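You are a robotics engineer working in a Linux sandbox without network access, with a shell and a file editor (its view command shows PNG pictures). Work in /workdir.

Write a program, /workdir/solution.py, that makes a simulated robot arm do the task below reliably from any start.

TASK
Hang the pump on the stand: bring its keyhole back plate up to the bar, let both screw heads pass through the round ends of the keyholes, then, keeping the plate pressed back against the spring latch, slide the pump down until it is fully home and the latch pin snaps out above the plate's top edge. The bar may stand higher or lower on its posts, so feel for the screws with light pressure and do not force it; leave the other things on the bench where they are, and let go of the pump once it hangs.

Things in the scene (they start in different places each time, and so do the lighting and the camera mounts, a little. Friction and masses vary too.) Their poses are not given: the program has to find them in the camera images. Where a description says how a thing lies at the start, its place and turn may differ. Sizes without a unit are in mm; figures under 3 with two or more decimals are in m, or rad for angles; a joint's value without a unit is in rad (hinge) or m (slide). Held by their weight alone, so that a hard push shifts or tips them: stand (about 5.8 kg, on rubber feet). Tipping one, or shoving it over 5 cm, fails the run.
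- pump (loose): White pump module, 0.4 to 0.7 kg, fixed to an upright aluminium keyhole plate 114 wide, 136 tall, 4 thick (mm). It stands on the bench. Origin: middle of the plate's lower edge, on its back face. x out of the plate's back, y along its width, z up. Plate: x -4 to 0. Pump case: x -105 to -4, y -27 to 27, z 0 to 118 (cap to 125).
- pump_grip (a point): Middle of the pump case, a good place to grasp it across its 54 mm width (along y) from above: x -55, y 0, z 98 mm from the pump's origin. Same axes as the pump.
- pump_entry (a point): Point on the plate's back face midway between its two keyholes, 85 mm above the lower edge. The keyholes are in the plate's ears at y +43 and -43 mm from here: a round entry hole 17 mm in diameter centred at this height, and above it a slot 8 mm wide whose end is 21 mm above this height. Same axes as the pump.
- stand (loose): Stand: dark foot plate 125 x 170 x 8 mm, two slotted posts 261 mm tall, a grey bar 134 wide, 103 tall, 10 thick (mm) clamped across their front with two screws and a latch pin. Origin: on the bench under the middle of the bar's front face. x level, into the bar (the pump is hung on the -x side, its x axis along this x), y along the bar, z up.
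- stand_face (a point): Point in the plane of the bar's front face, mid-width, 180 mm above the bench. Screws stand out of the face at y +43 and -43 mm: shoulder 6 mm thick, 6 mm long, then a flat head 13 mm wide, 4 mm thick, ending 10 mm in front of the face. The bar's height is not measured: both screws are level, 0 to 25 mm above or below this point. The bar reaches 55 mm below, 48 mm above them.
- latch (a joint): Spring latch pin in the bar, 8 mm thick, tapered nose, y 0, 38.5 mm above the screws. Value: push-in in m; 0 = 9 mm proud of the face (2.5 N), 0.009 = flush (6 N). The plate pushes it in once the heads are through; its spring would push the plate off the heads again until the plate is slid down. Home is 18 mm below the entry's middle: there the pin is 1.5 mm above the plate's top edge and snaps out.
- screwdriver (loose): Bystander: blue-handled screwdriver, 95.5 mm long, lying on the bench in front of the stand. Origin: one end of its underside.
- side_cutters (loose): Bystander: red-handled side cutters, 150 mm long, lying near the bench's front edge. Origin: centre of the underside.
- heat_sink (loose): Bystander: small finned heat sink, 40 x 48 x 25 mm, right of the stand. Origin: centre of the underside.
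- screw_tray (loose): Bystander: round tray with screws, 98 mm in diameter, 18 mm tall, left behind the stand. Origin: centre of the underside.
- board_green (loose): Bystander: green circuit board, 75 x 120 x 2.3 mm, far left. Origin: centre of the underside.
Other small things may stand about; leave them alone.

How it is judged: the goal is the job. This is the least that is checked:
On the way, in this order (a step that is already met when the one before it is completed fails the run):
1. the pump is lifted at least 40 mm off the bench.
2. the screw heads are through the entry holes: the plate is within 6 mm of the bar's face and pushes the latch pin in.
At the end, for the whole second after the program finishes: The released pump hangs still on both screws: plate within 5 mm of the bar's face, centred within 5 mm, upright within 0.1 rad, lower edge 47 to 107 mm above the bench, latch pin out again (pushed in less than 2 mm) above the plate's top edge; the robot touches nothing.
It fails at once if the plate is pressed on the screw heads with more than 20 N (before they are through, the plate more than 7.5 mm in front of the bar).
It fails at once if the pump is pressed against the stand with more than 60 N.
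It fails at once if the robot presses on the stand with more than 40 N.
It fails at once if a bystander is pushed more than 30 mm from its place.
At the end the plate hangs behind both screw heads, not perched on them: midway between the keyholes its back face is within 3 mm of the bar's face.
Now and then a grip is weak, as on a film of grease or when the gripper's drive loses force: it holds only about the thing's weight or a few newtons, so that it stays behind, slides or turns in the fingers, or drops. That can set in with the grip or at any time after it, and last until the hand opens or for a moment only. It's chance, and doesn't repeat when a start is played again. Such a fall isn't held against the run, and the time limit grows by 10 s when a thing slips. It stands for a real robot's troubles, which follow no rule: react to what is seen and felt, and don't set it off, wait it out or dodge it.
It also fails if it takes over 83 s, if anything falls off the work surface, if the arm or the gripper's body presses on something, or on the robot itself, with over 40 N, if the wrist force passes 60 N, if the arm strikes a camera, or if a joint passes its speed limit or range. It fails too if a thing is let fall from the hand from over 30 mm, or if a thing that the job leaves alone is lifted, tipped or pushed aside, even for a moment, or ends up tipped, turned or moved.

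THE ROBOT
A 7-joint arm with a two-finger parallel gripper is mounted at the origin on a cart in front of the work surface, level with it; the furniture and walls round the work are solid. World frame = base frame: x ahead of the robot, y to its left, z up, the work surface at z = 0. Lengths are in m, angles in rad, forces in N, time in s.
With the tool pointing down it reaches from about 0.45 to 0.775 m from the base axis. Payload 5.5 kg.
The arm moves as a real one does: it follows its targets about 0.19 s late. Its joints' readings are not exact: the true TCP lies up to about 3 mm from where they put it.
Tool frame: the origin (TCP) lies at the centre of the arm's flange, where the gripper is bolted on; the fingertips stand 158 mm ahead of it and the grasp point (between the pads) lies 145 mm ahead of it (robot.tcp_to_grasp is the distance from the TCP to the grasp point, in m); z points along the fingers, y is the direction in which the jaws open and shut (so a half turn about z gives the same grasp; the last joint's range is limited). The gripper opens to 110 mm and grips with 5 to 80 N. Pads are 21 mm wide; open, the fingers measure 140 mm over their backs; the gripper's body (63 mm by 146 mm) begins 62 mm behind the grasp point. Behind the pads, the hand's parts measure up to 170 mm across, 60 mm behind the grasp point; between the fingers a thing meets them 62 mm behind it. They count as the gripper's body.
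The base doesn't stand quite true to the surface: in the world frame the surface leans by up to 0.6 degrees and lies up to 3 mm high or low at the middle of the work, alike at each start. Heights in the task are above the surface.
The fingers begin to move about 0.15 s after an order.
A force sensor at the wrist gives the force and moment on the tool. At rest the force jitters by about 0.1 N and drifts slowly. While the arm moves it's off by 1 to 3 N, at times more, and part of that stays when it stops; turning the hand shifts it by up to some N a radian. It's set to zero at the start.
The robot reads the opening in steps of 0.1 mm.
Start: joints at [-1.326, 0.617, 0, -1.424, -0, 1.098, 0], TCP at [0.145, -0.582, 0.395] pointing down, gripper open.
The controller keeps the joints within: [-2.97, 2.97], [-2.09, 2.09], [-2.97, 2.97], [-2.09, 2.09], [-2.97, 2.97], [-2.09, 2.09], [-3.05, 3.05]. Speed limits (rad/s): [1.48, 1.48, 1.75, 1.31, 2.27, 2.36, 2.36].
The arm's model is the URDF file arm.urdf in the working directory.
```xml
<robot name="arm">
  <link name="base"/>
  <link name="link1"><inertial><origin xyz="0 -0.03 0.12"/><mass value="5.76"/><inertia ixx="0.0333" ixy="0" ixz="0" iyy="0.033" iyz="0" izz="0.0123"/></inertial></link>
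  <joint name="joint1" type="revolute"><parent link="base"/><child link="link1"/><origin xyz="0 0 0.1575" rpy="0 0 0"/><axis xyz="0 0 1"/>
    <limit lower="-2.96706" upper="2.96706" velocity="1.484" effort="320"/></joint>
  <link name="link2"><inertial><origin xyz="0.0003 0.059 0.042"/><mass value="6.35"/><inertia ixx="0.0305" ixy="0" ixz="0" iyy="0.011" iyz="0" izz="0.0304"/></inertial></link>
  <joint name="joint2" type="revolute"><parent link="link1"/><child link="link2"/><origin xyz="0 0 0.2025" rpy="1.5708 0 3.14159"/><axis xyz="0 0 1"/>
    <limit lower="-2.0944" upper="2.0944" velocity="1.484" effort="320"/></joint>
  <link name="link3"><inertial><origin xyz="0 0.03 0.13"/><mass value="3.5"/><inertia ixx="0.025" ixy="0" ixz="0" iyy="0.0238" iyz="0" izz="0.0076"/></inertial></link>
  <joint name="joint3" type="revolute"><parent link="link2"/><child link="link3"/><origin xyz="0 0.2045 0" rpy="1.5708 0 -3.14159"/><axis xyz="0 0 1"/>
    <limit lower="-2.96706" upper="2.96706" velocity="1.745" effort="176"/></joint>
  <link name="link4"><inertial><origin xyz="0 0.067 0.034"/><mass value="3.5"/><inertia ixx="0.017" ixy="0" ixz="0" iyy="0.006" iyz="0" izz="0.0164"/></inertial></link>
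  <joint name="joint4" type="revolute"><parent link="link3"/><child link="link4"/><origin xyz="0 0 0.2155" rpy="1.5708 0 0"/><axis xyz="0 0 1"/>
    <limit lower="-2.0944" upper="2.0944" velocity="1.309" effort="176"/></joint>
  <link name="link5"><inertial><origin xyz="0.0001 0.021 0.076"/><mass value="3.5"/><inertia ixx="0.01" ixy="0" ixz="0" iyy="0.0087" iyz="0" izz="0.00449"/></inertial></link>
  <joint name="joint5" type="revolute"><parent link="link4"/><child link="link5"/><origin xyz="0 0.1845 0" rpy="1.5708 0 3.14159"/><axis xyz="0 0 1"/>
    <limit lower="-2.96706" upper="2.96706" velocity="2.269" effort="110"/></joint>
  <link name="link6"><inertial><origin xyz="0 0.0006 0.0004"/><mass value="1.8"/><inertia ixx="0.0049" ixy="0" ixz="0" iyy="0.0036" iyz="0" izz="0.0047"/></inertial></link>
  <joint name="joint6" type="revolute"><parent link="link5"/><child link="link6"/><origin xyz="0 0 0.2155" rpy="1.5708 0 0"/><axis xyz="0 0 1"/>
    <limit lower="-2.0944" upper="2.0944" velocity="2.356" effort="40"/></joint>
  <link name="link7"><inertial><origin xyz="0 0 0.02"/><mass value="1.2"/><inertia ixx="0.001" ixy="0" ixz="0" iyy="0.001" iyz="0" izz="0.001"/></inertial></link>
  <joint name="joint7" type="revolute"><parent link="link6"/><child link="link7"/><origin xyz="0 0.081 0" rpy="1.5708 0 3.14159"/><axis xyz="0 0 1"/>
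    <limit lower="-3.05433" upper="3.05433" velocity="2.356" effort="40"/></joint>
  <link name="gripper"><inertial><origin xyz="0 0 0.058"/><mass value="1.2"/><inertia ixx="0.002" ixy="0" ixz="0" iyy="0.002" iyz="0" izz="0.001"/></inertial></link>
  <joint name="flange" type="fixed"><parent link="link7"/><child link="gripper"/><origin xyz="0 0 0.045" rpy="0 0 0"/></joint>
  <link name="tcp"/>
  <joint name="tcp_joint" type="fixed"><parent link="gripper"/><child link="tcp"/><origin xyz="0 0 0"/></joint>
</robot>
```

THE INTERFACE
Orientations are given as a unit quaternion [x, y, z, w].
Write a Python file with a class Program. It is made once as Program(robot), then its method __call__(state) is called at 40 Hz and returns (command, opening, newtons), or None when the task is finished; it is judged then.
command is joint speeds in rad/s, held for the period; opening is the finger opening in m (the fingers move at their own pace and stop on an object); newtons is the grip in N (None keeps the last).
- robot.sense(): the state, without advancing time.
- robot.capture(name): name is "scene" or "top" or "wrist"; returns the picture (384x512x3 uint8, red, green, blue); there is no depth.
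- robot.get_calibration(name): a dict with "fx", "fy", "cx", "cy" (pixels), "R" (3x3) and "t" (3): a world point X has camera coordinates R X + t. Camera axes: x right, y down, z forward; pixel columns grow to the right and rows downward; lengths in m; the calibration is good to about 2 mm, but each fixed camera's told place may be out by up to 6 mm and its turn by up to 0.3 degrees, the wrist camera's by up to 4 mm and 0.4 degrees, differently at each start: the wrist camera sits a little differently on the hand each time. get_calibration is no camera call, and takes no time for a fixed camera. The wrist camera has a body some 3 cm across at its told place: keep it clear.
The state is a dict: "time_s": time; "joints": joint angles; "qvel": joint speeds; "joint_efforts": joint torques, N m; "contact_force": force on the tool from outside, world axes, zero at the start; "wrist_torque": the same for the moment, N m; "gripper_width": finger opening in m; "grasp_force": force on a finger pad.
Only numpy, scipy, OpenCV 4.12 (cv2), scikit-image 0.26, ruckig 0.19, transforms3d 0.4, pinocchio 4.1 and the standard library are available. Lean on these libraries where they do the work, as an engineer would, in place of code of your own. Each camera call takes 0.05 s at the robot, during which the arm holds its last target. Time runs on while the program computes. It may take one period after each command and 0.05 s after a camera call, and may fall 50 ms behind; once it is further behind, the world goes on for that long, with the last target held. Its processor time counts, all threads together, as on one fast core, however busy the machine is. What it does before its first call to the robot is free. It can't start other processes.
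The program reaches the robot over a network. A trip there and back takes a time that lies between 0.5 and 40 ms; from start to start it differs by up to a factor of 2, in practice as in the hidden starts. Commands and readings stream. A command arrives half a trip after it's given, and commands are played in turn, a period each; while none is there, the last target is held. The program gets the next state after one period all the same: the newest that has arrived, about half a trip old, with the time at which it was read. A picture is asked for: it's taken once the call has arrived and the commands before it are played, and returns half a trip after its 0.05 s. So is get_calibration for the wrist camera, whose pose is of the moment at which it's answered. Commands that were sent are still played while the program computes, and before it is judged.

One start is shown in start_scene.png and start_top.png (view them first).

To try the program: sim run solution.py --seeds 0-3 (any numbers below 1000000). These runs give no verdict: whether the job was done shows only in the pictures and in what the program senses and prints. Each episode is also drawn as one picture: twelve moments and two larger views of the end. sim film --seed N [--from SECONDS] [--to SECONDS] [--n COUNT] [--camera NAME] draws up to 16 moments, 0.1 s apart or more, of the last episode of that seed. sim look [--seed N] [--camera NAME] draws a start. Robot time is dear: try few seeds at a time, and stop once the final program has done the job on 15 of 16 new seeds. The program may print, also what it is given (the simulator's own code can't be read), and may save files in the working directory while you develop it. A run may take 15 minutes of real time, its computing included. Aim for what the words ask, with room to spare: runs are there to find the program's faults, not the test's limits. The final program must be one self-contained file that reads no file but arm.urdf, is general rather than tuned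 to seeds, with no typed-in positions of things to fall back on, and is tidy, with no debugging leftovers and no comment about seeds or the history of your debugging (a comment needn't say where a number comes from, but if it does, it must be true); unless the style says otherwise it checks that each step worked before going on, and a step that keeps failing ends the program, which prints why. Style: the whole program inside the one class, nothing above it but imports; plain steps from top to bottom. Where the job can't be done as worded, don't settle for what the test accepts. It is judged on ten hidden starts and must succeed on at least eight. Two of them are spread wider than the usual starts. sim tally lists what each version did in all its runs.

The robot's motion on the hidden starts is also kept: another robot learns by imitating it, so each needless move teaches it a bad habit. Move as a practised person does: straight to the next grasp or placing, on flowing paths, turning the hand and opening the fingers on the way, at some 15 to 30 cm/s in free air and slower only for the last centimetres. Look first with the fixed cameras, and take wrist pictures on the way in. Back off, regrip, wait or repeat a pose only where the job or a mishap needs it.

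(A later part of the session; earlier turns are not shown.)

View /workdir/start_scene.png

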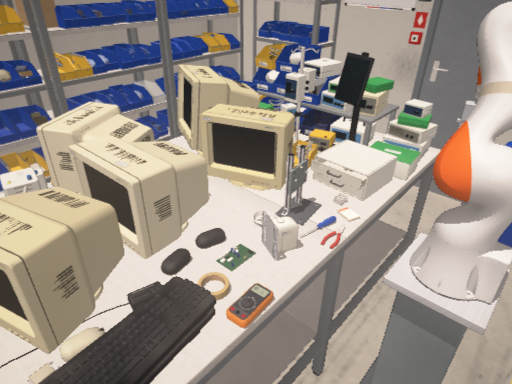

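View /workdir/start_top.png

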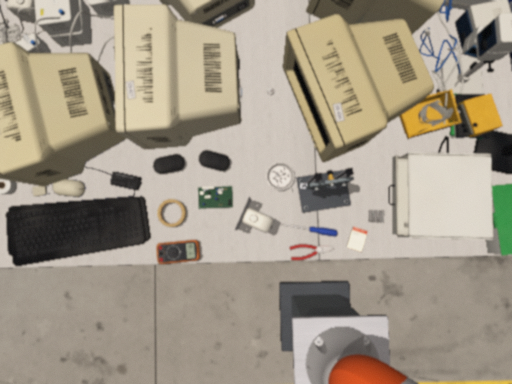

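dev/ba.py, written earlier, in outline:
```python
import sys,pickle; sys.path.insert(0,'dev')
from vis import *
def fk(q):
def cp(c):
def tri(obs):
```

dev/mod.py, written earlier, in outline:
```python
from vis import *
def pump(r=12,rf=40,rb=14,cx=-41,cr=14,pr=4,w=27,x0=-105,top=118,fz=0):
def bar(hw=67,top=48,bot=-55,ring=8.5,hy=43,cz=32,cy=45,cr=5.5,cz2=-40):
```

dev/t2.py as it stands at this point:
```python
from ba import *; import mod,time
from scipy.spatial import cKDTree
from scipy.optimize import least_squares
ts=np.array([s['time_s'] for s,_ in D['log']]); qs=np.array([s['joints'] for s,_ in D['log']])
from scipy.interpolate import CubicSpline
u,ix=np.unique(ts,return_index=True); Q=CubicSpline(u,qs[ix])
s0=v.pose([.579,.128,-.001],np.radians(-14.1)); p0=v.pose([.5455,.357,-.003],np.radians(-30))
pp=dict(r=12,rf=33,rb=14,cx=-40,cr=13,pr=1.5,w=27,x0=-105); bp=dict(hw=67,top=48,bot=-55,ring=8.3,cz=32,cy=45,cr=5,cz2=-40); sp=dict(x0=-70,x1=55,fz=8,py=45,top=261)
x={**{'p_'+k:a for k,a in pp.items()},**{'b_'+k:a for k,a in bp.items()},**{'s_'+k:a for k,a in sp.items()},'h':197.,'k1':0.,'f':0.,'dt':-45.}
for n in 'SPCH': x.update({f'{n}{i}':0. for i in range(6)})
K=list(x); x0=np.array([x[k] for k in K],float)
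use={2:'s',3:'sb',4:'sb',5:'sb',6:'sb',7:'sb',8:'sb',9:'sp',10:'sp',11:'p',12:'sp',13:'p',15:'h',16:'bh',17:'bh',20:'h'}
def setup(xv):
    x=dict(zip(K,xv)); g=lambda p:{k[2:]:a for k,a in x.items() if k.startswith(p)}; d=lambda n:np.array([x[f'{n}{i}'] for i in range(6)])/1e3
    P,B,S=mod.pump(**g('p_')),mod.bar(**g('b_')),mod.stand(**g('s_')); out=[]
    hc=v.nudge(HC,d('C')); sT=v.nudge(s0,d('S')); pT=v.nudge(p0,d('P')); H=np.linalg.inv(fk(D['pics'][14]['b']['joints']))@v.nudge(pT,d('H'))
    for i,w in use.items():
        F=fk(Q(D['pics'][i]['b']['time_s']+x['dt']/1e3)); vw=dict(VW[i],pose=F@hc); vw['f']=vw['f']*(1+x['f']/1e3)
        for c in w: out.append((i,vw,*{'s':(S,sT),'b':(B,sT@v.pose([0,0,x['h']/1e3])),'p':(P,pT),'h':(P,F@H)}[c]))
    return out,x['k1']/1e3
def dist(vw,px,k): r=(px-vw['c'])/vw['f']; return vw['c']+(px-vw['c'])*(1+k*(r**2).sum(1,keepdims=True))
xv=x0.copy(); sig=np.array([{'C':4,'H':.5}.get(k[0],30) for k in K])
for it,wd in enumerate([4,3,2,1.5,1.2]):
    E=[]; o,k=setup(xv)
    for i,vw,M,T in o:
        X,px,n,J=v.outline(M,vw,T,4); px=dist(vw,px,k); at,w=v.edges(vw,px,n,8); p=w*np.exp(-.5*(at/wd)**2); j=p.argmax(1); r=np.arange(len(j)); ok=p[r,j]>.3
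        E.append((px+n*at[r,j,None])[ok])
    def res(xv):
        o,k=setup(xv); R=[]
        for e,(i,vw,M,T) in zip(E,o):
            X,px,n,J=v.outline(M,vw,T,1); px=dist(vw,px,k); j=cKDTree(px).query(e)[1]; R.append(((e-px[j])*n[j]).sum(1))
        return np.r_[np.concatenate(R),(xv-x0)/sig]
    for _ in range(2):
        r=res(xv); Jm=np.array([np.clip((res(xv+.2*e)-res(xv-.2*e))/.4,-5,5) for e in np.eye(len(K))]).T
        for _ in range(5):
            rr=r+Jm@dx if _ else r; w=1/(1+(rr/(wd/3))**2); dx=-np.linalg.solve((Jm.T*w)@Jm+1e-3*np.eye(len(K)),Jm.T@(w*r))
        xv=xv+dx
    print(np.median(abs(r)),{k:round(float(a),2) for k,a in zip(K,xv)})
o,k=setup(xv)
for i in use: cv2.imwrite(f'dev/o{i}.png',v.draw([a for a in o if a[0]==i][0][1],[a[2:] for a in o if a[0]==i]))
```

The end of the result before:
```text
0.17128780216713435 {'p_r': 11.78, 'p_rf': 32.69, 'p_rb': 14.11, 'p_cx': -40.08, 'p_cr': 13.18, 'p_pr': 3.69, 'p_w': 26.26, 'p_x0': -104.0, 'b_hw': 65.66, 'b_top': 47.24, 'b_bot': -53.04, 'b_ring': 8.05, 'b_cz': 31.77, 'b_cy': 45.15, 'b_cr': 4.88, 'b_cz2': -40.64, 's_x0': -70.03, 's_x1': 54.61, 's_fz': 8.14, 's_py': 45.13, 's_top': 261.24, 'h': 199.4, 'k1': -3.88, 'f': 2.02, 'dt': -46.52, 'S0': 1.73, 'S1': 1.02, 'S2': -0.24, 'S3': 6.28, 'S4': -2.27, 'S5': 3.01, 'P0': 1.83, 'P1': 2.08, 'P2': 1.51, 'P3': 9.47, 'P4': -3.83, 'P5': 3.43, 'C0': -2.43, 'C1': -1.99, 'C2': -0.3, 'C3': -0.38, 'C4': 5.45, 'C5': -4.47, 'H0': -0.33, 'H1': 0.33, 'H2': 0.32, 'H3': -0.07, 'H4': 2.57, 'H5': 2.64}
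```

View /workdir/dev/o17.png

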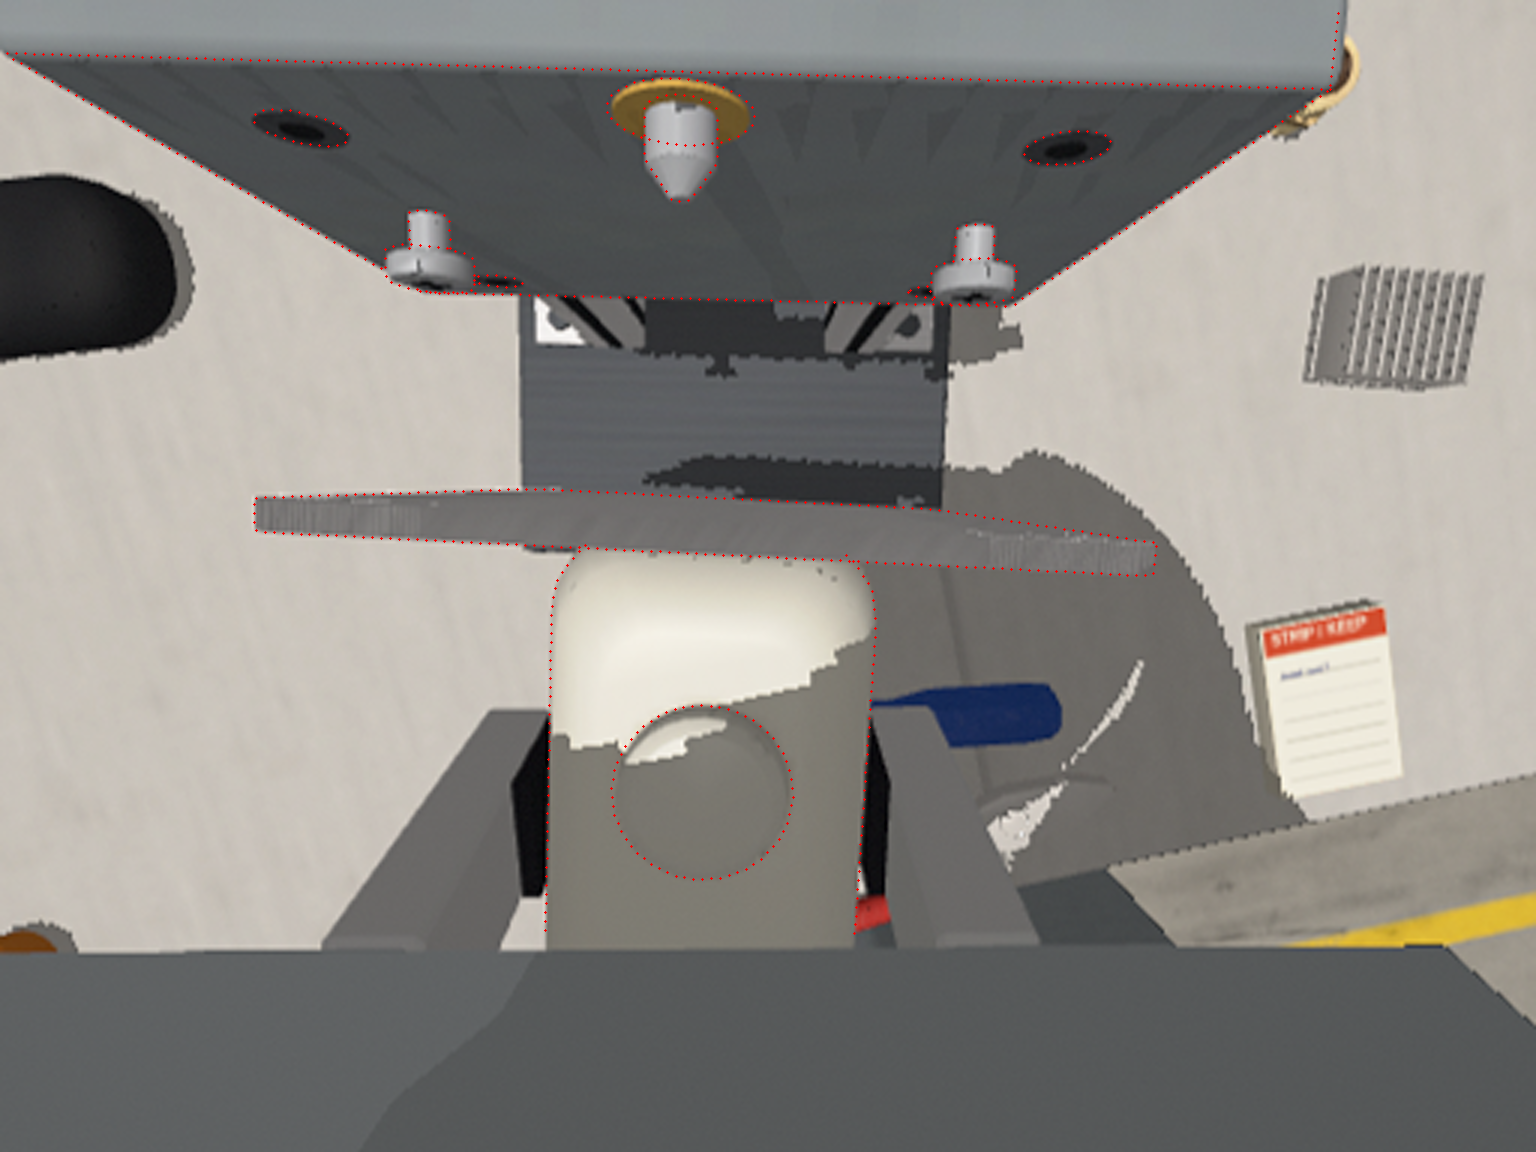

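```bash
cd /workdir; cat >> dev/mod.py <<'E'
def rounded(core,r):
    ball=np.concatenate([V.ring([0,r*np.sin(a),0],r*np.cos(a),1,16) for a in np.radians([-89,-65,-40,-15,15,40,65,89])])
    return (core[:,None]+ball).reshape(-1,3)
def bar(hw=67,top=48,bot=-55,ring=8,cz=32,cy=45,cr=5,cz2=-40,r=2.5,rx=-.5,hr=6.5,px=-5,hy=43):
    heads=[np.r_[V.ring([-10,y,0],hr,0),V.ring([-6,y,0],hr,0)] for y in (-hy,hy)]
    necks=[np.r_[V.ring([-8,y,0],3,0),V.ring([0,y,0],3,0)] for y in (-hy,hy)]
    pin_=np.r_[V.ring([0,0,38.5],4,0),V.ring([px,0,38.5],4,0),V.ring([-9,0,38.5],1.2,0)]
    body=rounded(V.corners((r,10-r),(r-hw,hw-r),(bot+r,top-r)),r)
    return V.model(solids=heads+necks+[pin_,body],loops=[V.ring([rx,0,38.5],ring,0)]+[V.ring([-.1,y,z],cr,0) for y in(-cy,cy) for z in (cz,cz2)],screens=[[(-10,-6),(y-4.5,y+4.5),(-4.5,4.5)] for y in(-hy,hy)]+[[(.3,9),(-64,64),(-52,46)],[(-7,0),(-2.8,2.8),(35.7,41.3)]])
def pads(y=55,t=4,hx=10.5,z0=132,z1=158):
    return V.model(solids=[V.corners((-hx,hx),(s*y,s*(y+t)),(z0,z1)) for s in (-1,1)])
E
sed -i 's/bp=dict([^)]*)/bp=dict(hw=67,top=48,bot=-55,ring=8,cz=32,cy=45,cr=5,cz2=-40,r=2.5,rx=-.5,hr=6.5,px=-5)/; s/pr=1.5,w=27,x0=-105/pr=3.7,w=26.3,x0=-104/; s/197\./199./' dev/t2.py; OMP_NUM_THREADS=1 python dev/t2.py | tail -1
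cat > dev/t3.py <<'E'
from ba import *; import mod
vw=[dict(VW[i],pose=HC,mask=None) for i in (2,3,10,11,12)]
R=[]
for t in (3,4,5):
  for z0 in (128,130,132,134):
    for hx in (10,10.5,11):
      r=[v.fit(mod.pads(t=t,z0=z0,hx=hx),w,np.eye(4),[.003,.003,.003,0,0,0]) for w in vw]; R.append((np.mean([a[1] for a in r]),t,z0,hx,np.mean([a[0][:3,3] for a in r],0)*1e3,np.std([a[0][:3,3] for a in r],0)*1e3))
for r in sorted(R,key=lambda r:-r[0])[:5]: print(r)
M=mod.pads(); cv2.imwrite('dev/a.png',v.draw(vw[3],[(M,v.fit(M,vw[3],np.eye(4),[.003,.003,.003,0,0,0])[0])])[650:950,250:1150])
E
python dev/t3.py
```

View /workdir/dev/a.png

```text
0.17391623523585276 {'p_r': 12.29, 'p_rf': 32.6, 'p_rb': 13.79, 'p_cx': -40.0, 'p_cr': 13.15, 'p_pr': 4.07, 'p_w': 26.31, 'p_x0': -103.94, 'b_hw': 66.99, 'b_top': 48.66, 'b_bot': -55.06, 'b_ring': 7.9, 'b_cz': 32.16, 'b_cy': 45.02, 'b_cr': 4.87, 'b_cz2': -40.47, 'b_r': 2.26, 'b_rx': -0.01, 'b_hr': 5.63, 'b_px': -5.08, 's_x0': -70.23, 's_x1': 54.4, 's_fz': 8.09, 's_py': 45.21, 's_top': 261.15, 'h': 199.45, 'k1': -3.47, 'f': 1.64, 'dt': -46.0, 'S0': 1.59, 'S1': 1.11, 'S2': -0.45, 'S3': 6.82, 'S4': -2.7, 'S5': 3.1, 'P0': 1.64, 'P1': 2.04, 'P2': 1.73, 'P3': 9.81, 'P4': -2.73, 'P5': 3.64, 'C0': -2.31, 'C1': -2.01, 'C2': -0.15, 'C3': -1.15, 'C4': 5.1, 'C5': -4.53, 'H0': -0.3, 'H1': 0.34, 'H2': 0.24, 'H3': -0.07, 'H4': 2.31, 'H5': 2.46}
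[-75.56 -11.82  20.9 ]
(np.float64(0.7564535712236926), 3, 132, 10.5, array([ 1.48, -1.83, -0.8 ]), array([0.02, 0.01, 0.03]))
(np.float64(0.7111770234778202), 4, 134, 10, array([ 2.08, -1.74, -0.9 ]), array([0.02, 0.01, 0.01]))
(np.float64(0.7094445998226482), 3, 132, 10, array([ 1.37, -1.83, -0.81]), array([0.03, 0.01, 0.02]))
(np.float64(0.649158365512804), 3, 130, 10.5, array([ 1.49, -1.87,  0.84]), array([0.03, 0.01, 0.02]))
(np.float64(0.631968036358558), 3, 132, 11, array([ 1.59, -1.82, -0.77]), array([0.02, 0.01, 0.02]))
```

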